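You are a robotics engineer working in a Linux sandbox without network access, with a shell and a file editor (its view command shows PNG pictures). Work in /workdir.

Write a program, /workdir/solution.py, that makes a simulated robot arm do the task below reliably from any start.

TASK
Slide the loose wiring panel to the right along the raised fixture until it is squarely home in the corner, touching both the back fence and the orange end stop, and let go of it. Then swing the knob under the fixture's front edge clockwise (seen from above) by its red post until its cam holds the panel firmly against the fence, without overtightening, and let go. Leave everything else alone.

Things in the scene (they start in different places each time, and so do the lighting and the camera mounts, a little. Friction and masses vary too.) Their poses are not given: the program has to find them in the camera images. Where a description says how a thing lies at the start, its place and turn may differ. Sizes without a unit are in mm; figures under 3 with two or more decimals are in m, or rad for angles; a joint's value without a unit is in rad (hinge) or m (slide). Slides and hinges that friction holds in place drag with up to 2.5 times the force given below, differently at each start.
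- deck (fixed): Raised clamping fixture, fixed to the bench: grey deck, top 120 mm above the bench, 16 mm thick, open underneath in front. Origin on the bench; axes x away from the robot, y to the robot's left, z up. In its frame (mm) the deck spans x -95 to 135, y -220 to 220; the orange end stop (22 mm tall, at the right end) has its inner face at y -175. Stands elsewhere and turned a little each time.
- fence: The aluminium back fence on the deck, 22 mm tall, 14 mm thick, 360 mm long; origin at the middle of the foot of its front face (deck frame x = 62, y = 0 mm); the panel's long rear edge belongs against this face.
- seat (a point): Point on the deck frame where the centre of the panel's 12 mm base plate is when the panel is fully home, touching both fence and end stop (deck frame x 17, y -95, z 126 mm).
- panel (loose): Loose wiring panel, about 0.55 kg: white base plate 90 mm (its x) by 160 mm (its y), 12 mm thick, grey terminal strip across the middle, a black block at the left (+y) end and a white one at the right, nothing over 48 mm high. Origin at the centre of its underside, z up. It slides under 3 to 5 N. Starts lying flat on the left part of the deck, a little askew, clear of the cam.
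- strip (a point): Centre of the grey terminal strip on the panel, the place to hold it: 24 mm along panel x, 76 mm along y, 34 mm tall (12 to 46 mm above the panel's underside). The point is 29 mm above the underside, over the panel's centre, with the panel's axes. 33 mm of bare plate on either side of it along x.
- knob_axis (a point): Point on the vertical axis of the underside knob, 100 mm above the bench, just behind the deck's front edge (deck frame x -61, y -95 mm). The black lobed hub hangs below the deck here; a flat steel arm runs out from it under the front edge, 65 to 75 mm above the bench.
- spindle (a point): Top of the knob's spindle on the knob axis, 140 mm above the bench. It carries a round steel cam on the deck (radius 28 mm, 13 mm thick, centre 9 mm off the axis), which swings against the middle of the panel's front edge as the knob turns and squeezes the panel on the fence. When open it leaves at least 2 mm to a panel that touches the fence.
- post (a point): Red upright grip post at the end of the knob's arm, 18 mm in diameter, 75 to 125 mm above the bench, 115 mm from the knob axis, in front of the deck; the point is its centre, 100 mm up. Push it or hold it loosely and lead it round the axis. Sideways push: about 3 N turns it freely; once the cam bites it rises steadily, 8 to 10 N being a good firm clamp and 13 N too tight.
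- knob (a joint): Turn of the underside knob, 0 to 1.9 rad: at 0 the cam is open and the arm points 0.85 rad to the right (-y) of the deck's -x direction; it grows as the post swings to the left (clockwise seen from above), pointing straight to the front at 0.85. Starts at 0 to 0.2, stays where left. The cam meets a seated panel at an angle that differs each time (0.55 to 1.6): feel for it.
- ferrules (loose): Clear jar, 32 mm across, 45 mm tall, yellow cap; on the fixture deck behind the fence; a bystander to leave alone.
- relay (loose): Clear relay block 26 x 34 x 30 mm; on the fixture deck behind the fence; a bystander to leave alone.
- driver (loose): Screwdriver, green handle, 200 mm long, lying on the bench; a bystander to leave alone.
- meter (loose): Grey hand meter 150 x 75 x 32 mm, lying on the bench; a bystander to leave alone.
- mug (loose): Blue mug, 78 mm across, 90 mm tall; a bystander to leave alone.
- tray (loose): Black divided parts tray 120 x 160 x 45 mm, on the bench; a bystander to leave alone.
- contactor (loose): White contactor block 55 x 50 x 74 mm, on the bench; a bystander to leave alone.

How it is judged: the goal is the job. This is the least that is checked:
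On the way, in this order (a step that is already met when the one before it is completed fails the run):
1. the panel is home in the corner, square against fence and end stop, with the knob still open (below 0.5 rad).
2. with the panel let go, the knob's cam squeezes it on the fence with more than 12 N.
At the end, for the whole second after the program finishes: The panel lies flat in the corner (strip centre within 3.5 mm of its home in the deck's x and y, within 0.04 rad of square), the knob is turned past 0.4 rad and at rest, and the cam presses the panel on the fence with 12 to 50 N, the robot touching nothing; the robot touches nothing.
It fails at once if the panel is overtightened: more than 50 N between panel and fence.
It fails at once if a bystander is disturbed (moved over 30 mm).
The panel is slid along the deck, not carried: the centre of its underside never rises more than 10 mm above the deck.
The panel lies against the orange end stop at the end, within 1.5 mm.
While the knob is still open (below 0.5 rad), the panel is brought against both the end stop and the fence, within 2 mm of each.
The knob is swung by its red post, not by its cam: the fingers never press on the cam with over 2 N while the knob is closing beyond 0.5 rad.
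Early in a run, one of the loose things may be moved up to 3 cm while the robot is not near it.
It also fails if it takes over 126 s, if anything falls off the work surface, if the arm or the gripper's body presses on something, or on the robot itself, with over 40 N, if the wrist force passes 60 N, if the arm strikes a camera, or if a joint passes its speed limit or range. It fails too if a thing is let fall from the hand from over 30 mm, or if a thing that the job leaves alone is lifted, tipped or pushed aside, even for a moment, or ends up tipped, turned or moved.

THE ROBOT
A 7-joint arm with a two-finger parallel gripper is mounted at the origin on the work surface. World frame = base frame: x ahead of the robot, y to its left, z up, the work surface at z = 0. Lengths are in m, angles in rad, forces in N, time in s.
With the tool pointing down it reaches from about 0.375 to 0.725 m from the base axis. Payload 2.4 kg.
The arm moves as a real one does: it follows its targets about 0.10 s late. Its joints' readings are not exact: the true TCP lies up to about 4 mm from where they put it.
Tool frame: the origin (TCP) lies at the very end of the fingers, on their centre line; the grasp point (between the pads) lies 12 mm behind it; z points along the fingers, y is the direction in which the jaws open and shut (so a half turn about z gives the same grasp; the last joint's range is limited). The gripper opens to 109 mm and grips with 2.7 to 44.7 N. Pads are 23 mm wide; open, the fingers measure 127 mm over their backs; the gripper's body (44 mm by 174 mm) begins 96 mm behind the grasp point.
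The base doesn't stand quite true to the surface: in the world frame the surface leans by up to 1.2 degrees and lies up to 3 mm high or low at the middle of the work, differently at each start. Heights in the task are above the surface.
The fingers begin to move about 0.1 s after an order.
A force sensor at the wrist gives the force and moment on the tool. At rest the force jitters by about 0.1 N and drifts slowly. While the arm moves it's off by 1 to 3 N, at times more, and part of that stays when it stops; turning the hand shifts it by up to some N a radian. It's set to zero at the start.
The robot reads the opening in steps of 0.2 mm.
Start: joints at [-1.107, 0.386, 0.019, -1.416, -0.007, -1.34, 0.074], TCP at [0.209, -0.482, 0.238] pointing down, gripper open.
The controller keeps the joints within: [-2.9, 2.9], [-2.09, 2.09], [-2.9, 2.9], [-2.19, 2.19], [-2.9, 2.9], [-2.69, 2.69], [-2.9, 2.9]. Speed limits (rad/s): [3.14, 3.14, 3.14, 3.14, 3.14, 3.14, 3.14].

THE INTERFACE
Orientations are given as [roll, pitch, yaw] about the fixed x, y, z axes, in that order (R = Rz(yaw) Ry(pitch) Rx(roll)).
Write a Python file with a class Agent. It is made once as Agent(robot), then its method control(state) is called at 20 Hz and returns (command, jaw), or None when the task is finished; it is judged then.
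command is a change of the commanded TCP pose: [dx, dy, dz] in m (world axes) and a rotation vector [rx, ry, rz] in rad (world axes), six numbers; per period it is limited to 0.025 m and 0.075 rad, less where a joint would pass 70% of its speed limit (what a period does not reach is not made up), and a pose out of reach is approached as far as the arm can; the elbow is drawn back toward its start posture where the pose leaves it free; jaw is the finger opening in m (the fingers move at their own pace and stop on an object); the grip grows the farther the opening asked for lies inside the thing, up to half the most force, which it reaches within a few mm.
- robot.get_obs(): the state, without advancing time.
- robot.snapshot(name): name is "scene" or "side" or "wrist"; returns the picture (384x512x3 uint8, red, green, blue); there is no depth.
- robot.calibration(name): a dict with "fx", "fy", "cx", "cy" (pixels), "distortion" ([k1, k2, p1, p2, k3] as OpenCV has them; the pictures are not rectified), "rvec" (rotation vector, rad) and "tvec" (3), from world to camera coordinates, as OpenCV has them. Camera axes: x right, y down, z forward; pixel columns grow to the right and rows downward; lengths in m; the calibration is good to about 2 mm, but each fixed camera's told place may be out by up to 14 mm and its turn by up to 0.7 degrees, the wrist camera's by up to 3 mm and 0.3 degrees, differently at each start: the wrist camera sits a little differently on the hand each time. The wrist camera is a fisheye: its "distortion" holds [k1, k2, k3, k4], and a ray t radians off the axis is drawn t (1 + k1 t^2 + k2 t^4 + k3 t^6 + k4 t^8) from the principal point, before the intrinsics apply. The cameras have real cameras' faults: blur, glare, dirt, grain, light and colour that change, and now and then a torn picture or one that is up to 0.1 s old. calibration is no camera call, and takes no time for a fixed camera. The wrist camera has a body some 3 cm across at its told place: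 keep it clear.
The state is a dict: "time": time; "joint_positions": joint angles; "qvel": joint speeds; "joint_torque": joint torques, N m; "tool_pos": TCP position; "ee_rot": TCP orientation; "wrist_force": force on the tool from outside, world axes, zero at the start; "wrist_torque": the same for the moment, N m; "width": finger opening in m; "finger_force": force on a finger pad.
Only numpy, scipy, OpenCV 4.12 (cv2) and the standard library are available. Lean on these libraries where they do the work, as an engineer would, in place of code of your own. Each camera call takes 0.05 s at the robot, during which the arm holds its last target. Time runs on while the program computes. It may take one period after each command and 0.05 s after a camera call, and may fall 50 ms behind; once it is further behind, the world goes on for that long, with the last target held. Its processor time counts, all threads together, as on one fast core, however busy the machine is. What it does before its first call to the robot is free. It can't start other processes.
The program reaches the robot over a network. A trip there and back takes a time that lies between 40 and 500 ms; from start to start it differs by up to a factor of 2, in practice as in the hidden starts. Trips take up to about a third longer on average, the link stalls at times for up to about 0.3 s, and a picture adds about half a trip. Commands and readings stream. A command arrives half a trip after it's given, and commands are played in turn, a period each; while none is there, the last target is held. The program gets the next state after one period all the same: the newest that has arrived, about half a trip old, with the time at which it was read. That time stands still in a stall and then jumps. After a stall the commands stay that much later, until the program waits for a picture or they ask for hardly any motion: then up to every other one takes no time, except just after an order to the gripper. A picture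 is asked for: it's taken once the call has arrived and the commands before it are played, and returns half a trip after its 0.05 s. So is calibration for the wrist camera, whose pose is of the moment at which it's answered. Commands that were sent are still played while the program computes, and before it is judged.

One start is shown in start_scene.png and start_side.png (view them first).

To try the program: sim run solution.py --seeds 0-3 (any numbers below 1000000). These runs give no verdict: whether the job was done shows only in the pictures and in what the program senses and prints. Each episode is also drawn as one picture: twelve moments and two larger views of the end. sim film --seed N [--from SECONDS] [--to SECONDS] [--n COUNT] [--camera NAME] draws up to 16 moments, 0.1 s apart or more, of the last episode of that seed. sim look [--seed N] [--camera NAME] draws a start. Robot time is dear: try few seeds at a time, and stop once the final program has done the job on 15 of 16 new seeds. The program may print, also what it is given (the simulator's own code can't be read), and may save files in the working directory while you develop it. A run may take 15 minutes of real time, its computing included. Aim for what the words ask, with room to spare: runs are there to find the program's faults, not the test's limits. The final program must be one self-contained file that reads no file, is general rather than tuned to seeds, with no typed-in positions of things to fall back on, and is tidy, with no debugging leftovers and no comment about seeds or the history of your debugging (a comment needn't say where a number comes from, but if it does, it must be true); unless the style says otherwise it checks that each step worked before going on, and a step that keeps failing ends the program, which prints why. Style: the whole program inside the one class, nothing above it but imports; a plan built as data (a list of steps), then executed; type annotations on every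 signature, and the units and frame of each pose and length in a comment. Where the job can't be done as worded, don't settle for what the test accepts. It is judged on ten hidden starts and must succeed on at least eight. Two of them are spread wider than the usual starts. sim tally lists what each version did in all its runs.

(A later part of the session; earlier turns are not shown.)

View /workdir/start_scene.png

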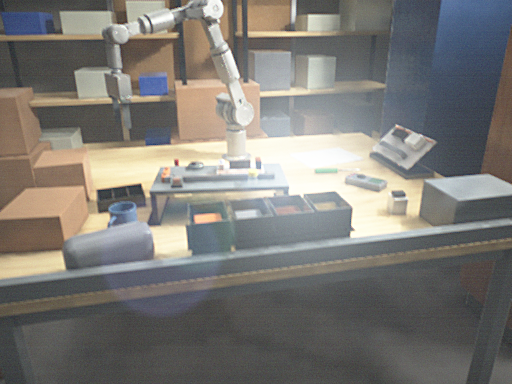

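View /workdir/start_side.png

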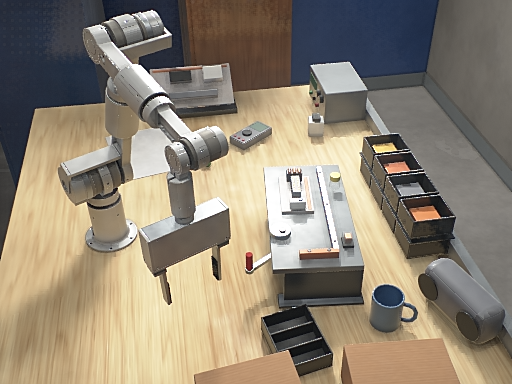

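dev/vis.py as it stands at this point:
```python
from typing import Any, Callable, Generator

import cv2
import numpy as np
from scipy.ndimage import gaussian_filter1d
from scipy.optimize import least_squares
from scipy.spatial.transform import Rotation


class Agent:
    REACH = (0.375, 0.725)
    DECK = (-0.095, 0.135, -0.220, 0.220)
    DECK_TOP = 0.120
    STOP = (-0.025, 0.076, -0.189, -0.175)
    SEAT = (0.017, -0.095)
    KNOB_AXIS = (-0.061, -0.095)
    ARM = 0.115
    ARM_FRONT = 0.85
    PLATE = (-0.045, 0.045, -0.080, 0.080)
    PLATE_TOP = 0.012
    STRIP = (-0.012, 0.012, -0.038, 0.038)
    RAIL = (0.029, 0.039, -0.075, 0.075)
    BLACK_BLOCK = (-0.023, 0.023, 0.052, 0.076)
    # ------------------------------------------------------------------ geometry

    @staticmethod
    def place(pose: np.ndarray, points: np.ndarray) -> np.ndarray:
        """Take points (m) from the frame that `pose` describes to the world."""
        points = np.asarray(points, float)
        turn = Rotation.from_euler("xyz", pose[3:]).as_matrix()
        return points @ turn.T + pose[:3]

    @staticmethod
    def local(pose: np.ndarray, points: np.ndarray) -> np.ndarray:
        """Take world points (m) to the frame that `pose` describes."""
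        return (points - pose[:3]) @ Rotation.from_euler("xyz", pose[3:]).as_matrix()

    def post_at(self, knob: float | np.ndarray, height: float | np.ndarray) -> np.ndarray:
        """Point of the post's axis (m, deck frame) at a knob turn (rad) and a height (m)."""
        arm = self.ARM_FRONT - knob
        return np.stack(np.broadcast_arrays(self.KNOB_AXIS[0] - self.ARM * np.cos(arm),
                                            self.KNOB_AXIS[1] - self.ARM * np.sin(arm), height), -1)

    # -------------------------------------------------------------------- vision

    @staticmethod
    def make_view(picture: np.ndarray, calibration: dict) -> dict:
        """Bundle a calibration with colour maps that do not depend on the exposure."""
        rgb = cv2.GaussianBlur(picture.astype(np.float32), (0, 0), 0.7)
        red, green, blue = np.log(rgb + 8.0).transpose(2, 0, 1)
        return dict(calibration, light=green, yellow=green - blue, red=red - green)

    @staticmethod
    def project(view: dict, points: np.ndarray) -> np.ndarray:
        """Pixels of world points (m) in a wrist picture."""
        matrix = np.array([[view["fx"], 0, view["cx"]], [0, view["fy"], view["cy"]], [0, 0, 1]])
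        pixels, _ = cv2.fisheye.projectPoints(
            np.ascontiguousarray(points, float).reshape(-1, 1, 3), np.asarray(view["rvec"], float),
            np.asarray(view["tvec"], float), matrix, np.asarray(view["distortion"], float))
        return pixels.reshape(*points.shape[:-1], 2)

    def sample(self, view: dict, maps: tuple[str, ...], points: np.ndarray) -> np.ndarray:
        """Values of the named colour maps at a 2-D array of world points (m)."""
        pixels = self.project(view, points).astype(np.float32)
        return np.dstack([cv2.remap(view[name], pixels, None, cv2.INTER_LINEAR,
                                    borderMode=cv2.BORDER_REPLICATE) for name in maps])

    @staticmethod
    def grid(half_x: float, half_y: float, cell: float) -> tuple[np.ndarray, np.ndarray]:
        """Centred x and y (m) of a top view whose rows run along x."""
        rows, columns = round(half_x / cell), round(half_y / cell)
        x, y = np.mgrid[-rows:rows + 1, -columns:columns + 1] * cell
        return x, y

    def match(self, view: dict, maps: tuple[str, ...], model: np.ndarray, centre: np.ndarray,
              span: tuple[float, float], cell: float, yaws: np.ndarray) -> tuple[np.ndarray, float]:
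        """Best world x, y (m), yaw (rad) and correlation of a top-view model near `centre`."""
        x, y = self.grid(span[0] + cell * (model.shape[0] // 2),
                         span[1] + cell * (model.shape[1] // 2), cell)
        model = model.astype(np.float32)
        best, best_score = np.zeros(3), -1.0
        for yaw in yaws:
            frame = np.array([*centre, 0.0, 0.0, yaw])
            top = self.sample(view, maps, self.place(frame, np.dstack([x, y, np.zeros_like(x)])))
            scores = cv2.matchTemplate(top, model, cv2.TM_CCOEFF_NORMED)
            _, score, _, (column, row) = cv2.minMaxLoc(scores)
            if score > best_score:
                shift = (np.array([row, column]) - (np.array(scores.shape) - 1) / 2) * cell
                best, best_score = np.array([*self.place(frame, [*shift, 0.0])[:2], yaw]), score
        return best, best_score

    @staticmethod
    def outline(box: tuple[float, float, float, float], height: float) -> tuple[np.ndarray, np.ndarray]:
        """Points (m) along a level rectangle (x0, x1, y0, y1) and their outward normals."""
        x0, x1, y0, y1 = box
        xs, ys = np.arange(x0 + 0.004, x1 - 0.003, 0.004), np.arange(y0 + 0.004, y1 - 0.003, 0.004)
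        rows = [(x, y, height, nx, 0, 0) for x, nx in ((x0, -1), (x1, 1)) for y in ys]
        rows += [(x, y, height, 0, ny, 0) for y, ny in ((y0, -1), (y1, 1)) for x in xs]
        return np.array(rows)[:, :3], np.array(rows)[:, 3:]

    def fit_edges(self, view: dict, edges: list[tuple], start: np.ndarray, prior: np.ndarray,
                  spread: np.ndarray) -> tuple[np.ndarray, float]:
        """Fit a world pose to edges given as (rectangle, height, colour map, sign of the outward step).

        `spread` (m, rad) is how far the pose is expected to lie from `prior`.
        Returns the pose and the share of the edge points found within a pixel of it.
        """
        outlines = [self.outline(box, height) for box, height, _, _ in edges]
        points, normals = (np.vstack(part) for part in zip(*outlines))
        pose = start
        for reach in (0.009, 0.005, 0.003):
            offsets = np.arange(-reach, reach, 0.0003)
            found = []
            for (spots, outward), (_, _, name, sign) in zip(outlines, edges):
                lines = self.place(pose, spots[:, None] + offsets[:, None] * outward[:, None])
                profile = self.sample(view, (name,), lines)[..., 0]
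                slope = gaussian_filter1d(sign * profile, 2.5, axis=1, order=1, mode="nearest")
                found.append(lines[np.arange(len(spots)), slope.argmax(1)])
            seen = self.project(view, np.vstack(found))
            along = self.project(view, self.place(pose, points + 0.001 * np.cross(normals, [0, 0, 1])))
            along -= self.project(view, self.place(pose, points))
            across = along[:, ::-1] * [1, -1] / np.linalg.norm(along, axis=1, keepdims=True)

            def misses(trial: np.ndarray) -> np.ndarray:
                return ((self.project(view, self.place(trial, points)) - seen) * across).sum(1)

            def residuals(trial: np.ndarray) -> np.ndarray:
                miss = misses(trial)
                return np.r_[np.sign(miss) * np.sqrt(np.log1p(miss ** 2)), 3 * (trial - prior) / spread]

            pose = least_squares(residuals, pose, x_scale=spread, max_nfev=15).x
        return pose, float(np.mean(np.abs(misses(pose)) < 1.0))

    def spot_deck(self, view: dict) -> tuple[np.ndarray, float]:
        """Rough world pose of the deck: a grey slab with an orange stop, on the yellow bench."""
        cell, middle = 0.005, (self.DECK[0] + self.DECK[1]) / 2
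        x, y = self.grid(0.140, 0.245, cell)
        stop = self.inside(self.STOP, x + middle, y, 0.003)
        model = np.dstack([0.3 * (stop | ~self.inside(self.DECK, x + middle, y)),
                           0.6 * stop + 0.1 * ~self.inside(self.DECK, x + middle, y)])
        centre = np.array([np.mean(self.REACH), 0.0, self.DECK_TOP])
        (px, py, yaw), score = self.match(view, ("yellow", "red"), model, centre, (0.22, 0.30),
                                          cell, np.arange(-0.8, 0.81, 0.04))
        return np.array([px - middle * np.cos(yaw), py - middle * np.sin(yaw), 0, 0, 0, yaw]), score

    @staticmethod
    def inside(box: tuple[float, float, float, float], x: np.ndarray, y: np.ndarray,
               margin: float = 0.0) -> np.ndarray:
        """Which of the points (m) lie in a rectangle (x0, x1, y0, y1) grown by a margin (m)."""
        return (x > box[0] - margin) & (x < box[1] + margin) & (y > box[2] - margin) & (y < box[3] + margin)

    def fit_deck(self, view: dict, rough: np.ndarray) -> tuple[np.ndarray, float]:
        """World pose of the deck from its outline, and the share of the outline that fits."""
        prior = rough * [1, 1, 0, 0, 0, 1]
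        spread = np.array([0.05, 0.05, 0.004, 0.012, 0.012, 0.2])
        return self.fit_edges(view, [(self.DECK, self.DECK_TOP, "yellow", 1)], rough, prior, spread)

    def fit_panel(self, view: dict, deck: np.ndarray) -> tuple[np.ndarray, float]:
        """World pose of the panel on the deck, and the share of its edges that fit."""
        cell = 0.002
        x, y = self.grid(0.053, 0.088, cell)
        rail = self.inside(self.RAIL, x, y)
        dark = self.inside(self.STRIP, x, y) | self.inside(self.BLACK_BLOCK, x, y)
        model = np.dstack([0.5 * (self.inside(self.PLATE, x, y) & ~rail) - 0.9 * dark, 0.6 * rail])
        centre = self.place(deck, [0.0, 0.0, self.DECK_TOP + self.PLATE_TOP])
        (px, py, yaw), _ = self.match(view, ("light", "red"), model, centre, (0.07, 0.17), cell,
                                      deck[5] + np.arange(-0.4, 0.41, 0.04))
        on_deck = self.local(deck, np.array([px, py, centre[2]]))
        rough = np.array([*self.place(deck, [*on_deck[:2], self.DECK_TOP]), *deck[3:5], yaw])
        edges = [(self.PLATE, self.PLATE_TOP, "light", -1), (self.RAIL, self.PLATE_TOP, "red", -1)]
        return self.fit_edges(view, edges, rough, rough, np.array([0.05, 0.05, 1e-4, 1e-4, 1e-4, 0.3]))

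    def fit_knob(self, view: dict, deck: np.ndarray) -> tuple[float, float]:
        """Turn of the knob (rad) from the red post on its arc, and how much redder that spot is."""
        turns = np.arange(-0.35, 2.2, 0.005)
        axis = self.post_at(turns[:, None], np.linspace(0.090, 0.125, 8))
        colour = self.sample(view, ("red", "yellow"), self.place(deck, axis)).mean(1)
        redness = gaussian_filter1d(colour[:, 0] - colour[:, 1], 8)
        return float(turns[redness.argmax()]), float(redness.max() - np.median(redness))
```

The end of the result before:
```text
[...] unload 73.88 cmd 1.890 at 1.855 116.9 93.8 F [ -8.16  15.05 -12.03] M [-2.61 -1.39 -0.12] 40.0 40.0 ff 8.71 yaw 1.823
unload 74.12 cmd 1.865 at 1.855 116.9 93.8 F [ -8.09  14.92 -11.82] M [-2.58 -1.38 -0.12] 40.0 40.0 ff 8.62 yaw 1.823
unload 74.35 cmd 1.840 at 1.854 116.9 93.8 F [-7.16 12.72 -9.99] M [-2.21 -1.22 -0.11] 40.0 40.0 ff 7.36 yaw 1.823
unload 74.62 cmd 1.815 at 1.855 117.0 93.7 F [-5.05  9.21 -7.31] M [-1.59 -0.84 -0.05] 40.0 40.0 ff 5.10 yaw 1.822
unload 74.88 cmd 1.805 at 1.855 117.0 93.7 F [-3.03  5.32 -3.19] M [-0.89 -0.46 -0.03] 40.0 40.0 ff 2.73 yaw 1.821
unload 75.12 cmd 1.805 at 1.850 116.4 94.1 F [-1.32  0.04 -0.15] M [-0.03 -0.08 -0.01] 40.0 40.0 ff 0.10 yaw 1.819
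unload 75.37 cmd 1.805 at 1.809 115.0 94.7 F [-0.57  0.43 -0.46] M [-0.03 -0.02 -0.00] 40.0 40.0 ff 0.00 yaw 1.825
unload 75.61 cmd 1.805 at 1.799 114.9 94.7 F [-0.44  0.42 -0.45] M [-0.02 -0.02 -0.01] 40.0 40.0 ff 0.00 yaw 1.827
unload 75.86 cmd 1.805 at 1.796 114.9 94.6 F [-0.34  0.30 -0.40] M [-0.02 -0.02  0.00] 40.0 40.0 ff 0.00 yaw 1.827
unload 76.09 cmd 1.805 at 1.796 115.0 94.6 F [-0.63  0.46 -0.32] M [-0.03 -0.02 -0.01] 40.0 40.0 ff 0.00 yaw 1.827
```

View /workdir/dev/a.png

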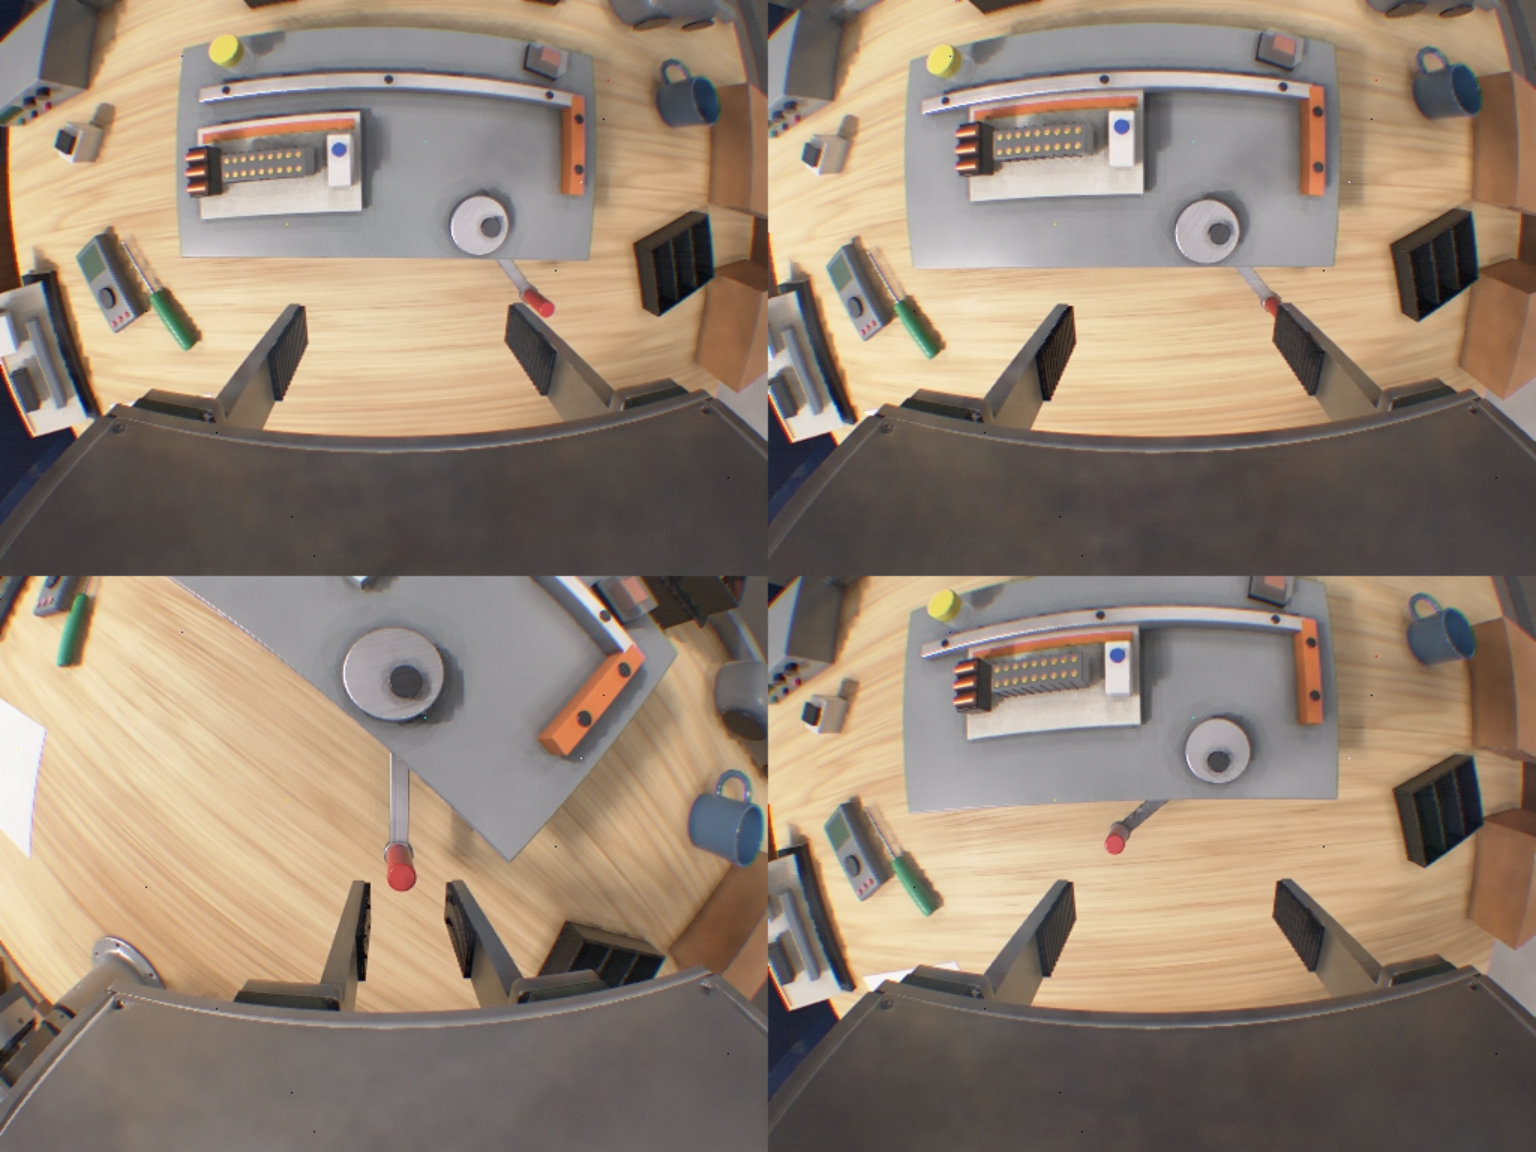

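```bash
cd /workdir; cat > solution.py <<'E'
from collections import Counter, deque
from typing import Any, Generator

import cv2
import numpy as np
from scipy.ndimage import gaussian_filter1d
from scipy.optimize import least_squares
from scipy.spatial.transform import Rotation


class Agent:
    """Slides the wiring panel into the fixture's corner and clamps it with the cam knob.

    Lengths are in m, angles in rad, forces in N and times in s. A pose is
    [x, y, z, roll, pitch, yaw] in the world frame. A box is (x0, x1, y0, y1) in the frame named.
    Every step is a generator that yields one command per period and raises RuntimeError if
    its check fails.
    """

    Motion = Generator[tuple[np.ndarray, float], None, None]
    Box = tuple[float, float, float, float]

    # The robot.
    PERIOD = 0.05                             # s
    REACH = (0.375, 0.725)                    # m from the base axis
    TIME_LIMIT = 120.0                        # s, leaving time to withdraw
    TRIES = 3                                 # per step

    # The fixture: m, deck frame.
    DECK = (-0.095, 0.135, -0.220, 0.220)
    DECK_TOP = 0.120
    STOP = (-0.025, 0.076, -0.189, -0.175)
    SEAT = (0.017, -0.095)
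    KNOB_AXIS = (-0.061, -0.095)
    ARM = 0.115                               # m, knob axis to post
    POST_RADIUS = 0.009                       # m
    ARM_FRONT = 0.85                          # rad of knob turn with the arm pointing to the front
    KNOB_FREE = 0.48                          # rad; the cam never bites below this
    KNOB_LAST = 1.85                          # rad; beyond it the leading finger meets the deck

    # The panel: m, panel frame.
    PLATE = (-0.045, 0.045, -0.080, 0.080)
    PLATE_TOP = 0.012
    STRIP = (-0.012, 0.012, -0.038, 0.038)
    RAIL = (0.029, 0.039, -0.075, 0.075)      # the orange band along the rear edge
    BLACK_BLOCK = (-0.023, 0.023, 0.052, 0.076)

    # Places of the TCP.
    SEARCH_HEIGHT = 0.35                      # m, world frame
    INSPECT = (-0.115, -0.030, 0.305)         # m, deck frame; no finger hides the post from here
    CLEAR_HEIGHT = 0.21                       # m, deck frame; above everything on the deck
    GRIP_HEIGHT = 0.025                       # m, panel frame
    POST_HEIGHT = 0.095                       # m, deck frame

    # Finger openings, m.
    JAW_OPEN = 0.109
    JAW_AROUND_STRIP = 0.054
    JAW_ON_STRIP = 0.014
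    JAW_AROUND_POST = 0.040
    JAW_LEADING_POST = 0.021

    # Pushes of the hand: N, deck frame. The arm gives way by about 1 mm per N sideways.
    PUSH_FENCE = (12.0, 0.0, 0.0)
    PUSH_STOP = (4.0, -16.0, 0.0)
    PUSH_REST = (2.5, -2.5, 0.0)
    ADMITTANCE = (0.0005, 0.0009, 0.0002)     # m/s per N of missing push
    CLAMP_RISE = 5.5                          # N at the post on top of the knob's free drag

    def __init__(self, robot: Any) -> None:
        self.robot = robot
        self.state: dict = {}
        self.goal = np.zeros(3)               # commanded TCP position: m, world frame
        self.goal_turn = Rotation.identity()  # commanded TCP orientation, world frame
        self.jaw = self.JAW_OPEN              # commanded opening, m
        self.tare = np.zeros(3)               # wrist force with the hand free: N, world frame
        self.deck: np.ndarray | None = None   # pose of the deck
        self.knob = 0.0                       # turn of the knob, rad
        self.drag: float | None = None        # push on the post that turns the free knob, N
        self.program = self.execute(self.make_plan())

    def control(self, state: dict) -> tuple[np.ndarray, float] | None:
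        self.state = state
        return next(self.program, None)

    # ---------------------------------------------------------------------- plan

    def make_plan(self) -> list[dict]:
        """The steps in order; after a failure the hand withdraws and resumes at `resume`."""
        return [
            dict(name="find deck", run=self.find_deck, resume="find deck"),
            dict(name="measure deck", run=self.measure_deck, resume="find deck"),
            dict(name="grip panel", run=self.grip_panel, resume="measure deck"),
            dict(name="push to fence", run=self.push_to_fence, resume="measure deck"),
            dict(name="slide to stop", run=self.slide_to_stop, resume="measure deck"),
            dict(name="release panel", run=self.release_panel, resume="check seat"),
            dict(name="check seat", run=self.check_seat, resume="grip panel"),
            dict(name="straddle post", run=self.straddle_post, resume="check seat"),
            dict(name="close cam", run=self.close_cam, resume="check seat"),
            dict(name="release post", run=self.release_post, resume="check clamp"),
            dict(name="check clamp", run=self.check_clamp, resume="check clamp"),
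        ]

    def execute(self, plan: list[dict]) -> Motion:
        """Run the plan until it is done, a step has failed too often or the time is up."""
        names = [step["name"] for step in plan]
        failures: Counter = Counter()
        self.adopt_pose()
        index = 0
        while index < len(plan):
            step = plan[index]
            try:
                for command in step["run"]():
                    self.require(self.state["time"] < self.TIME_LIMIT, "the time is up")
                    yield command
                index += 1
            except RuntimeError as error:
                print(f"{step['name']} failed: {error}")
                failures[index] += 1
                yield from self.withdraw()
                if failures[index] >= self.TRIES or self.state["time"] >= self.TIME_LIMIT:
                    print(f"Giving up at '{step['name']}': {error}")
                    return
                index = names.index(step["resume"])
        print("Done: the panel is home and clamped.")

    @staticmethod
    def require(condition: bool, complaint: str) -> None:
        if not condition:
            raise RuntimeError(complaint)

    # --------------------------------------------------------------------- steps

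    def find_deck(self) -> Motion:
        """Look down from above the middle of the reach, then to either side, for the deck."""
        for y in (0.0, -0.15, 0.15):          # m, world frame
            spot = np.array([np.mean(self.REACH) - 0.07, y, self.SEARCH_HEIGHT])
            yield from self.move(spot, self.hand_turn(np.zeros(6), 0.0))
            deck, score = self.spot_deck(self.look())
            if score > 0.45:
                self.deck = deck
                return
        raise RuntimeError("no deck in sight")

    def measure_deck(self) -> Motion:
        """Fit the deck's pose from close above it."""
        yield from self.go_inspect()
        self.inspect()

    def grip_panel(self) -> Motion:
        """Find the panel from right above it and take it by the terminal strip."""
        panel = self.panel
        self.require(self.knob < self.KNOB_FREE, "the knob is not open")
        self.jaw = self.JAW_OPEN
        above = self.place(panel, [0.0, 0.015, self.CLEAR_HEIGHT - self.DECK_TOP])
        yield from self.move(above, self.hand_turn(panel, -np.pi / 2))
        for _ in range(self.TRIES):
            panel, share = self.fit_panel(self.look(), self.deck)
            if share > 0.6:
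                break
        self.require(share > 0.6, "the panel is not recognised from above")
        self.jaw = self.JAW_AROUND_STRIP
        turn = self.hand_turn(panel, -np.pi / 2)
        yield from self.move(self.place(panel, [0.0, 0.0, 0.065]), turn, 0.08)
        yield from self.descend(self.place(panel, [0.0, 0.0, self.GRIP_HEIGHT]))
        yield from self.take_tare()
        yield from self.ramp_jaw(self.JAW_ON_STRIP, 0.7)
        yield from self.settle()
        self.require_strip()

    def push_to_fence(self) -> Motion:
        """Turn the panel square to the deck and push it back until the fence stops it."""
        yield from self.glide(self.goal, self.hand_turn(self.deck, -np.pi / 2), 0.05, 0.3)
        yield from self.slide(0, self.PUSH_FENCE, 0.010)

    def slide_to_stop(self) -> Motion:
        """Slide the panel along the fence, leaning on it lightly, until the end stop stops it."""
        yield from self.ease_to((self.PUSH_STOP[0], 0.0, 0.0))
        yield from self.slide(1, self.PUSH_STOP, 0.025)

    def release_panel(self) -> Motion:
        """Take the strain out of the arm, open the fingers and rise."""
        yield from self.ease_to(self.PUSH_REST)
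        yield from self.ramp_jaw(self.JAW_AROUND_STRIP, 0.6)
        yield from self.settle()
        self.require(self.state["width"] > self.JAW_AROUND_STRIP - 0.005, "the fingers did not open")
        yield from self.rise()

    def check_seat(self) -> Motion:
        """See that the panel is home, and where the post stands."""
        yield from self.go_inspect()
        self.inspect()
        self.require_seated()

    def straddle_post(self) -> Motion:
        """Lower the fingers on either side of the post and close them to a loose fit."""
        self.jaw = self.JAW_AROUND_POST
        turn = self.hand_turn(self.deck, self.ARM_FRONT - self.knob)
        yield from self.move(self.place(self.deck, self.post_at(self.knob, 0.150)), turn, 0.15)
        yield from self.descend(self.place(self.deck, self.post_at(self.knob, self.POST_HEIGHT)))
        yield from self.take_tare()
        yield from self.ramp_jaw(self.JAW_LEADING_POST, 0.5)
        yield from self.settle()
        self.require(self.state["width"] < self.JAW_LEADING_POST + 0.003, "the fingers are blocked")

    def close_cam(self) -> Motion:
        """Lead the post round until the push on it has risen by CLAMP_RISE over the free drag."""
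        first, lead = self.knob, self.knob    # rad: knob turn at the start, and as commanded
        free: list[float] = []
        pushes: deque = deque(maxlen=3)
        while True:
            # The finger force is the mean over both pads, and only one pad pushes.
            pushes.append(2 * self.state["finger_force"])
            push = float(np.median(pushes))
            self.knob = self.post_in_hand()
            if first + 0.08 < self.knob < self.KNOB_FREE:
                free.append(push)
                self.drag = float(np.median(free))
            rise = push - (self.drag or 7.5)
            if rise >= self.CLAMP_RISE:
                break
            self.require(self.knob < first + 0.2 or push > 0.5 or self.drag > 1.0, "the post is not in the hand")
            self.require(lead < self.KNOB_LAST + 0.1, "the cam does not bite")
            speed = 0.12 if lead < self.KNOB_FREE else np.interp(rise, [0.5, 2.0, 5.0], [0.08, 0.035, 0.012])
            lead += speed * self.PERIOD
            yield self.command(self.place(self.deck, self.post_at(lead, self.POST_HEIGHT)),
                               self.hand_turn(self.deck, self.ARM_FRONT - lead + 0.03))
        yield from self.settle()
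        self.knob = self.post_in_hand()
        self.require(self.knob > self.KNOB_FREE, "the knob jams before the cam can bite")

    def release_post(self) -> Motion:
        """Open the fingers while backing off, so that neither of them moves the post, and rise."""
        back = self.state["tool_pos"] + 0.006 * self.goal_turn.apply([0.0, 1.0, 0.0])
        start, jaw, count = self.goal, self.jaw, 14
        for share in np.arange(1, count + 1) / count:
            self.jaw = jaw + share * (self.JAW_AROUND_POST - 0.004 - jaw)
            yield self.command(start + share * (back - start), self.goal_turn)
        yield from self.settle()
        self.require(self.state["finger_force"] < 0.5, "a finger still touches")
        yield from self.rise()

    def check_clamp(self) -> Motion:
        """See that the panel is still home and that the knob stayed where it was left."""
        left_at = self.knob
        yield from self.go_inspect()
        self.inspect()
        seen, self.knob = self.knob, left_at
        self.require_seated()
        self.require(abs(seen - left_at) < 0.1, f"the knob stands at {seen:.2f}, not {left_at:.2f} rad")

    # -------------------------------------------------------------------- checks

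    def require_strip(self) -> None:
        width = self.state["width"]
        self.require(abs(width - 2 * self.STRIP[1]) < 0.003 and self.state["finger_force"] > 8.0,
                     f"the strip is not in the hand (opening {width * 1000:.1f} mm)")

    def require_seated(self) -> None:
        off = self.local(self.deck, self.panel[:3])[:2] - self.SEAT     # m, deck frame
        skew = self.panel[5] - self.deck[5]                             # rad
        self.require(np.abs(off).max() < 0.0025 and abs(skew) < 0.02,
                     f"the panel lies {np.round(off * 1000, 1)} mm and {skew:.3f} rad off its seat")

    def inspect(self) -> None:
        """Update deck, panel and knob from one good wrist picture."""
        for _ in range(self.TRIES):
            view = self.look()
            rough, _ = self.spot_deck(view, self.deck)
            deck, deck_share = self.fit_deck(view, rough)
            panel, panel_share = self.fit_panel(view, deck)
            knob, contrast = self.fit_knob(view, deck)
            if deck_share > 0.65 and panel_share > 0.65 and contrast > 0.25:
                self.deck, self.panel, self.knob = deck, panel, knob
                return
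        raise RuntimeError(f"poor fit: deck {deck_share:.2f}, panel {panel_share:.2f}, post {contrast:.2f}")

    # -------------------------------------------------------------------- motion

    def command(self, goal: np.ndarray, turn: Rotation) -> tuple[np.ndarray, float]:
        """The command that takes the commanded TCP to a position (m) and orientation, world frame."""
        change = np.r_[goal - self.goal, (turn * self.goal_turn.inv()).as_rotvec()]
        self.goal, self.goal_turn = goal, turn
        return change, self.jaw

    def adopt_pose(self) -> None:
        """With the hand free and at rest, count further motion from where it really is."""
        self.goal = np.array(self.state["tool_pos"], float)
        self.goal_turn = Rotation.from_euler("xyz", self.state["ee_rot"])

    def hold(self, duration: float) -> Motion:
        for _ in range(round(duration / self.PERIOD)):
            yield np.zeros(6), self.jaw

    def settle(self) -> Motion:
        """Wait until all commands have been played and the state shows their outcome."""
        yield from self.hold(0.3)
        self.robot.calibration("wrist")       # is answered only after the queued commands
        yield from self.hold(0.1)

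    def ramp_jaw(self, opening: float, duration: float) -> Motion:
        for jaw in np.linspace(self.jaw, opening, round(duration / self.PERIOD)):
            self.jaw = float(jaw)
            yield np.zeros(6), self.jaw

    def glide(self, goal: np.ndarray, turn: Rotation, speed: float, spin: float = 0.8) -> Motion:
        """Smooth straight motion to a world position (m) at a mean speed (m/s) and spin (rad/s)."""
        start, start_turn = self.goal, self.goal_turn
        rotation = (turn * start_turn.inv()).as_rotvec()
        duration = max(np.linalg.norm(goal - start) / speed, np.linalg.norm(rotation) / spin, 0.3)
        phases = np.linspace(0.0, np.pi, round(duration / self.PERIOD) + 1)[1:]
        for share in (1 - np.cos(phases)) / 2:
            yield self.command(start + share * (goal - start),
                               Rotation.from_rotvec(share * rotation) * start_turn)

    def move(self, goal: np.ndarray, turn: Rotation, speed: float = 0.22) -> Motion:
        """Move the free hand to a world position (m) and see that it arrives."""
        for _ in range(self.TRIES):
            yield from self.glide(goal, turn, speed)
            yield from self.settle()
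            self.adopt_pose()
            if np.linalg.norm(self.goal - goal) < 0.006 and (self.goal_turn * turn.inv()).magnitude() < 0.03:
                return
        raise RuntimeError(f"the hand does not reach {np.round(goal, 3)}")

    def descend(self, goal: np.ndarray) -> Motion:
        """Lower the hand slowly to a world position (m), stopping if it lands on something."""
        rest = self.state["wrist_force"][2]
        for command in self.glide(goal, self.goal_turn, 0.025):
            yield command
            self.require(self.state["wrist_force"][2] - rest < 7.0, "the fingers landed on something")
        yield from self.settle()
        self.require(self.state["wrist_force"][2] - rest < 7.0, "the fingers landed on something")

    def rise(self) -> Motion:
        """Lift the hand straight up until it is clear of the fixture."""
        lift = max(self.CLEAR_HEIGHT - self.local(self.deck, self.goal)[2], 0.0)
        yield from self.glide(self.goal + [0.0, 0.0, lift], self.goal_turn, 0.09)

    def withdraw(self) -> Motion:
        """After a failure: relax the arm, let go and rise."""
        if self.deck is not None:
            yield from self.glide(np.array(self.state["tool_pos"]), self.goal_turn, 0.03)
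            yield from self.ramp_jaw(max(self.state["width"] + 0.016, self.JAW_AROUND_POST - 0.004), 0.5)
            yield from self.settle()
            yield from self.rise()

    def go_inspect(self) -> Motion:
        self.jaw = self.JAW_AROUND_POST
        yield from self.move(self.place(self.deck, self.INSPECT), self.hand_turn(self.deck, 0.0))

    def take_tare(self) -> Motion:
        readings = []
        for command in self.hold(0.25):
            yield command
            readings.append(self.state["wrist_force"])
        self.tare = np.mean(readings, 0)

    def push(self) -> np.ndarray:
        """Force that the hand exerts: N, deck frame."""
        return Rotation.from_euler("xyz", self.deck[3:]).inv().apply(self.tare - self.state["wrist_force"])

    def comply(self, wanted: np.ndarray, feed: np.ndarray) -> tuple[np.ndarray, float]:
        """One period of motion toward a wanted push (N), plus a feed (m/s); both in the deck frame."""
        velocity = np.clip(self.ADMITTANCE * (wanted - self.push()), -0.012, 0.012) + feed
        if self.local(self.deck, self.state["tool_pos"])[2] > self.DECK_TOP + self.GRIP_HEIGHT + 0.005:
            velocity[2] = min(velocity[2], 0.0)       # the panel stays on the deck
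        shift = Rotation.from_euler("xyz", self.deck[3:]).apply(velocity * self.PERIOD)
        return self.command(self.goal + shift, self.goal_turn)

    def ease_to(self, wanted: tuple[float, float, float]) -> Motion:
        """Bring the push on the panel near to a wanted one (N, deck frame)."""
        for _ in range(round(4.0 / self.PERIOD)):
            if np.abs(self.push() - wanted).max() < 2.5:
                return
            yield self.comply(np.array(wanted), np.zeros(3))

    def slide(self, axis: int, wanted: tuple[float, float, float], speed: float) -> Motion:
        """Slide the held panel along a deck axis until it stands still under a push (N, deck frame).

        Far from the seat it is fed at `speed` (m/s); near it only the missing push drives it.
        """
        sign, trail = np.sign(wanted[axis]), deque()
        deadline = self.state["time"] + 25.0
        while True:
            now, push = self.state["time"], self.push()
            left = sign * (self.SEAT[axis] - self.local(self.deck, self.state["tool_pos"])[axis])    # m
            trail.append((now, left))
            while len(trail) > 1 and trail[1][0] < now - 0.8:
                trail.popleft()
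            missing = sign * (wanted[axis] - push[axis])
            if missing < 2.5 and now - trail[0][0] >= 0.8 and trail[0][1] - left < 0.0004:
                break
            self.require_strip()
            self.require(now < deadline and left > -0.015, "the panel meets nothing")
            target, feed = np.array(wanted), np.zeros(3)
            if left > 0.008 + 0.5 * speed and missing > 2.5:
                target[axis], feed[axis] = push[axis], sign * speed
            yield self.comply(target, feed)
        self.require(left < 0.012, f"the panel is stuck {left * 1000:.0f} mm short")

    # ------------------------------------------------------------------ geometry

    @staticmethod
    def place(pose: np.ndarray, points: Any) -> np.ndarray:
        """Take points (m) from the frame that `pose` describes to the world frame."""
        return np.asarray(points, float) @ Rotation.from_euler("xyz", pose[3:]).as_matrix().T + pose[:3]

    @staticmethod
    def local(pose: np.ndarray, points: np.ndarray) -> np.ndarray:
        """Take world points (m) to the frame that `pose` describes."""
        return (points - pose[:3]) @ Rotation.from_euler("xyz", pose[3:]).as_matrix()

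    @staticmethod
    def hand_turn(pose: np.ndarray, yaw: float) -> Rotation:
        """World orientation of the hand pointing down in the frame of `pose`, at a yaw (rad) in it."""
        return Rotation.from_euler("xyz", pose[3:]) * Rotation.from_euler("xyz", [np.pi, 0.0, yaw])

    def post_at(self, knob: float | np.ndarray, height: float | np.ndarray) -> np.ndarray:
        """Point of the post's axis (m, deck frame) at a knob turn (rad) and a height (m)."""
        arm = self.ARM_FRONT - knob
        return np.stack(np.broadcast_arrays(self.KNOB_AXIS[0] - self.ARM * np.cos(arm),
                                            self.KNOB_AXIS[1] - self.ARM * np.sin(arm), height), -1)

    def post_in_hand(self) -> float:
        """Knob turn (rad) if the post lies against the trailing finger."""
        x, y = self.KNOB_AXIS - self.local(self.deck, self.state["tool_pos"])[:2]
        return float(self.ARM_FRONT - np.arctan2(y, x) - (self.state["width"] / 2 - self.POST_RADIUS) / self.ARM)

    @staticmethod
    def inside(box: Box, x: np.ndarray, y: np.ndarray, margin: float = 0.0) -> np.ndarray:
        """Which of the points (m) lie in a box grown by a margin (m)."""
        return (x > box[0] - margin) & (x < box[1] + margin) & (y > box[2] - margin) & (y < box[3] + margin)

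    @staticmethod
    def grid(half_x: float, half_y: float, cell: float) -> np.ndarray:
        """Centred x and y (m) of a top view whose rows follow each other along x."""
        rows, columns = round(half_x / cell), round(half_y / cell)
        return np.mgrid[-rows:rows + 1, -columns:columns + 1] * cell

    @staticmethod
    def outline(box: Box, height: float) -> tuple[np.ndarray, np.ndarray]:
        """Points (m) along a level box at a height (m), and their outward normals."""
        x0, x1, y0, y1 = box
        xs, ys = np.arange(x0 + 0.004, x1 - 0.003, 0.004), np.arange(y0 + 0.004, y1 - 0.003, 0.004)
        rows = np.array([(x, y, height, side, 0, 0) for x, side in ((x0, -1), (x1, 1)) for y in ys]
                        + [(x, y, height, 0, side, 0) for y, side in ((y0, -1), (y1, 1)) for x in xs])
        return rows[:, :3], rows[:, 3:]

    # -------------------------------------------------------------------- vision

    def look(self) -> dict:
        """A wrist picture, taken at rest, as a view."""
        return self.make_view(self.robot.snapshot("wrist"), self.robot.calibration("wrist"))

    @staticmethod
    def make_view(picture: np.ndarray, calibration: dict) -> dict:
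        """A calibration with logarithmic colour maps, whose steps hardly depend on the exposure."""
        rgb = cv2.GaussianBlur(picture.astype(np.float32), (0, 0), 0.7)
        red, green, blue = cv2.split(np.log(rgb + 8.0))
        return dict(calibration, light=green, yellow=green - blue, red=red - green)

    @staticmethod
    def project(view: dict, points: np.ndarray) -> np.ndarray:
        """Pixels of world points (m) in a view."""
        matrix = np.array([[view["fx"], 0, view["cx"]], [0, view["fy"], view["cy"]], [0, 0, 1]])
        pixels, _ = cv2.fisheye.projectPoints(
            np.ascontiguousarray(points, float).reshape(-1, 1, 3), np.asarray(view["rvec"], float),
            np.asarray(view["tvec"], float), matrix, np.asarray(view["distortion"], float))
        return pixels.reshape(*points.shape[:-1], 2)

    def sample(self, view: dict, maps: tuple[str, ...], points: np.ndarray) -> np.ndarray:
        """Values of the named colour maps at a 2-D array of world points (m)."""
        pixels = self.project(view, points).astype(np.float32)
        return np.dstack([cv2.remap(view[name], pixels, None, cv2.INTER_LINEAR,
                                    borderMode=cv2.BORDER_REPLICATE) for name in maps])

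    def match(self, view: dict, maps: tuple[str, ...], model: np.ndarray, centre: np.ndarray,
              span: tuple[float, float], cell: float, yaws: np.ndarray) -> tuple[np.ndarray, float]:
        """World x, y (m), yaw (rad) and correlation of a top-view model's best match.

        It is sought within `span` (m) of `centre` (m, world frame), with cells `cell` (m) wide.
        """
        x, y = self.grid(span[0] + cell * (model.shape[0] // 2), span[1] + cell * (model.shape[1] // 2), cell)
        best, best_score = np.zeros(3), -1.0
        for yaw in yaws:
            frame = np.array([*centre, 0.0, 0.0, yaw])
            top = self.sample(view, maps, self.place(frame, np.dstack([x, y, np.zeros_like(x)])))
            scores = cv2.matchTemplate(top, model.astype(np.float32), cv2.TM_CCOEFF_NORMED)
            _, score, _, (column, row) = cv2.minMaxLoc(scores)
            if score > best_score:
                shift = (np.array([row, column]) - (np.array(scores.shape) - 1) / 2) * cell
                best, best_score = np.array([*self.place(frame, [*shift, 0.0])[:2], yaw]), score
        return best, best_score

    def fit_edges(self, view: dict, edges: list[tuple[Box, float, str, int]], start: np.ndarray,
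                  spread: np.ndarray) -> tuple[np.ndarray, float]:
        """Fit a pose to edges, each given as (box, height in m, colour map, sign of its outward step).

        `spread` (m, rad) is how far the pose is expected to lie from `start`.
        Returns the pose and the share of the edge points that were seen within a pixel of it.
        """
        outlines = [self.outline(box, height) for box, height, _, _ in edges]
        points, normals = (np.vstack(part) for part in zip(*outlines))

        def misses(pose: np.ndarray) -> np.ndarray:
            return ((self.project(view, self.place(pose, points)) - seen) * across).sum(1)

        def residuals(pose: np.ndarray) -> np.ndarray:
            miss = misses(pose)               # pixels; damped so that stray edges count little
            return np.r_[np.sign(miss) * np.sqrt(np.log1p(miss ** 2)), 3 * (pose - start) / spread]

        fitted = start
        for reach in (0.009, 0.005, 0.003):   # m to either side of the expected edge
            offsets, found = np.arange(-reach, reach, 0.0003), []
            for (spots, outward), (_, _, name, sign) in zip(outlines, edges):
                lines = self.place(fitted, spots[:, None] + offsets[:, None] * outward[:, None])
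                profiles = sign * self.sample(view, (name,), lines)[..., 0]
                slopes = gaussian_filter1d(profiles, 2.5, axis=1, order=1, mode="nearest")
                found.append(lines[np.arange(len(spots)), slopes.argmax(1)])
            seen = self.project(view, np.vstack(found))
            along = (self.project(view, self.place(fitted, points + 0.001 * np.cross(normals, [0, 0, 1])))
                     - self.project(view, self.place(fitted, points)))
            across = along[:, ::-1] * [1, -1] / np.linalg.norm(along, axis=1, keepdims=True)
            fitted = least_squares(residuals, fitted, x_scale=spread, max_nfev=15).x
        return fitted, float(np.mean(np.abs(misses(fitted)) < 1.0))

    def spot_deck(self, view: dict, near: np.ndarray | None = None) -> tuple[np.ndarray, float]:
        """Rough pose and correlation of the deck: a grey slab with an orange stop on the wooden bench."""
        cell, middle = 0.005, (self.DECK[0] + self.DECK[1]) / 2         # m; m in the deck's x
        x, y = self.grid(0.140, 0.245, cell)
        stop, bench = self.inside(self.STOP, x + middle, y, 0.003), ~self.inside(self.DECK, x + middle, y)
        model = np.dstack([0.3 * (stop | bench), 0.6 * stop + 0.1 * bench])
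        if near is None:
            centre, span = np.array([np.mean(self.REACH), 0.0, self.DECK_TOP]), (0.22, 0.32)
            yaws = np.arange(-0.8, 0.81, 0.04)
        else:
            centre, span = self.place(near, [middle, 0.0, self.DECK_TOP]), (0.03, 0.03)
            yaws = near[5] + np.arange(-0.08, 0.081, 0.02)
        (px, py, yaw), score = self.match(view, ("yellow", "red"), model, centre, span, cell, yaws)
        return np.array([px - middle * np.cos(yaw), py - middle * np.sin(yaw), 0.0, 0.0, 0.0, yaw]), score

    def fit_deck(self, view: dict, rough: np.ndarray) -> tuple[np.ndarray, float]:
        """Pose of the deck from its outline, and the share of the outline that fits."""
        spread = np.array([0.05, 0.05, 0.004, 0.012, 0.012, 0.2])       # m, rad; world frame
        return self.fit_edges(view, [(self.DECK, self.DECK_TOP, "yellow", 1)], rough, spread)

    def fit_panel(self, view: dict, deck: np.ndarray) -> tuple[np.ndarray, float]:
        """Pose of the panel lying on the deck, and the share of its edges that fit."""
        cell = 0.002                          # m
        x, y = self.grid(0.053, 0.088, cell)
        rail = self.inside(self.RAIL, x, y)
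        dark = self.inside(self.STRIP, x, y) | self.inside(self.BLACK_BLOCK, x, y)
        model = np.dstack([0.5 * (self.inside(self.PLATE, x, y) & ~rail) - 0.9 * dark, 0.6 * rail])
        centre = self.place(deck, [0.0, 0.0, self.DECK_TOP + self.PLATE_TOP])
        (px, py, yaw), _ = self.match(view, ("light", "red"), model, centre, (0.07, 0.18), cell,
                                      deck[5] + np.arange(-0.48, 0.49, 0.04))
        on_deck = self.local(deck, np.array([px, py, centre[2]]))[:2]   # m, deck frame
        rough = np.array([*self.place(deck, [*on_deck, self.DECK_TOP]), *deck[3:5], yaw])
        edges = [(self.PLATE, self.PLATE_TOP, "light", -1), (self.RAIL, self.PLATE_TOP, "red", -1)]
        return self.fit_edges(view, edges, rough, np.array([0.05, 0.05, 1e-4, 1e-4, 1e-4, 0.3]))

    def fit_knob(self, view: dict, deck: np.ndarray) -> tuple[float, float]:
        """Turn of the knob (rad) from the reddest spot on the post's arc, and how far that stands out."""
        turns = np.arange(-0.3, 2.2, 0.005)
        axis = self.post_at(turns[:, None], np.linspace(0.090, 0.125, 8))
        colour = self.sample(view, ("red", "yellow"), self.place(deck, axis)).mean(1)
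        redness = gaussian_filter1d(colour[:, 0] - colour[:, 1], 8)
        near = np.flatnonzero(np.abs(turns - self.knob) < 0.4)
        best = near[redness[near].argmax()]
        return float(turns[best]), float(redness[best] - np.median(redness))
E
cat > dev/wrap.txt <<'E'


_Base = Agent
class Agent(_Base):
    def __init__(s, robot):
        s.log=[]; s.pics=[]; s.tag=''
        np.set_printoptions(precision=4,suppress=True,linewidth=200)
        super().__init__(robot)
    def make_plan(s):
        plan=super().make_plan()
        def wrap(st):
            run=st['run']
            def g():
                s.tag=st['name'].replace(' ','_'); t=s.state['time']
                yield from run()
                msg=''
                if s.deck is not None: msg='tcp %s'%(s.local(s.deck,s.state['tool_pos'])*1e3).round(1)
                if st['name'] in('push to fence','slide to stop','release panel'): msg+=' push %s'%s.push().round(1)
                if st['name']=='close cam': msg+=' knob %.3f drag %.2f push %.2f'%(s.knob,s.drag,2*s.state['finger_force'])
                if st['name'] in('push to fence','slide to stop','close cam','check clamp'): print('%.1f %s %s'%(s.state['time'],st['name'],msg))
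            st['run']=g
        for st in plan: wrap(st)
        return plan
    def make_view(s,im,c):
        s.pics.append((c,im,s.tag)); return _Base.make_view(im,c)
    def inspect(s):
        super().inspect()
        print('  see deck',s.deck.round(3),'panel',((s.local(s.deck,s.panel[:3])[:2]-s.SEAT)*1e3).round(1),'%.3f knob %.3f'%(s.panel[5]-s.deck[5],s.knob),'q',np.round(s.q,2)); s.q=[]
    q=[]
    def spot_deck(s,v,near=None):
        r=super().spot_deck(v,near); s.q=s.q+[r[1]]; return r
    def fit_edges(s,*a):
        r=super().fit_edges(*a); s.q=s.q+[r[1]]; return r
    def fit_knob(s,*a):
        r=super().fit_knob(*a); s.q=s.q+[r[1]]; return r
    def control(s,st):
        out=super().control(st)
        s.log.append((s.tag,st,s.goal.copy(),s.jaw))
        if out is None:
            import pickle,glob,os
            f='/workdir/dev/r_%d.pkl'%(int(abs(s.deck[0]*1e3))*1000+int(abs(s.deck[1]*1e3)) if s.deck is not None else 0)
            pickle.dump((s.log,s.pics,s.deck),open(f,'wb')); print(f)
        return out
E
cat > dev/hyst.txt <<'E'
    def close_cam(s):
        yield from super().close_cam()
        print('clamped',s.knob,s.drag,2*s.state['finger_force'])
        s.tag='rev'
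        lead=s.knob+.05
        x,y=s.KNOB_AXIS-s.local(s.deck,s.goal)[:2]; lead=s.ARM_FRONT-np.arctan2(y,x)
        for i in range(200):
            lead-=.002
            yield s.command(s.place(s.deck, s.post_at(lead, s.POST_HEIGHT)), s.hand_turn(s.deck, s.ARM_FRONT - lead ))
        yield from s.settle()
        s.knob=lead; s.tag='again'
        yield from super().close_cam()
E
cat solution.py dev/wrap.txt dev/hyst.txt > dev/run.py; sim run dev/run.py --seeds 0
```

```text
seed 0: ran (81.43 s, 1.11 s of it while the program computed)
  peaks (forces smoothed over 0.04 s; joint_speed as a share of its limit): {'wrist_N': 16.83, 'joint_speed': 0.45}
  printed:
      see deck [ 0.558 -0.01  -0.001  0.011  0.006 -0.06 ] panel [-21.8 197.8] 0.030 knob 0.115 q [0.67 0.66 0.97 0.96 0.77]
    21.0 push to fence tcp [ 21.1 104.5 144.5] push [ 9.9  0.2 -4.1]
    32.3 slide to stop tcp [ 19.2 -94.6 144.4] push [  5.2 -13.5  -2.4]
      see deck [ 0.56  -0.01  -0.001  0.01   0.006 -0.059] panel [ 1.1 -0.7] 0.000 knob 0.115 q [0.76 0.63 0.97 0.94 0.76]
    clamped 0.7325637257826699 4.0928395092487335 10.342649817466736
    74.6 close cam tcp [-176.1 -108.8   94.8] knob 0.717 drag 4.09 push 10.03
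      see deck [ 0.559 -0.009 -0.001  0.009  0.006 -0.058] panel [ 1.1 -1.4] -0.001 knob 0.695 q [0.63 0.98 0.91 0.75]
    78.8 check clamp tcp [-115.6  -31.6  305. ]
    Done: the panel is home and clamped.
    /workdir/dev/r_559009.pkl
seed 0 drawn, picture: /workdir/pics/film_6_0.png
1 run
```

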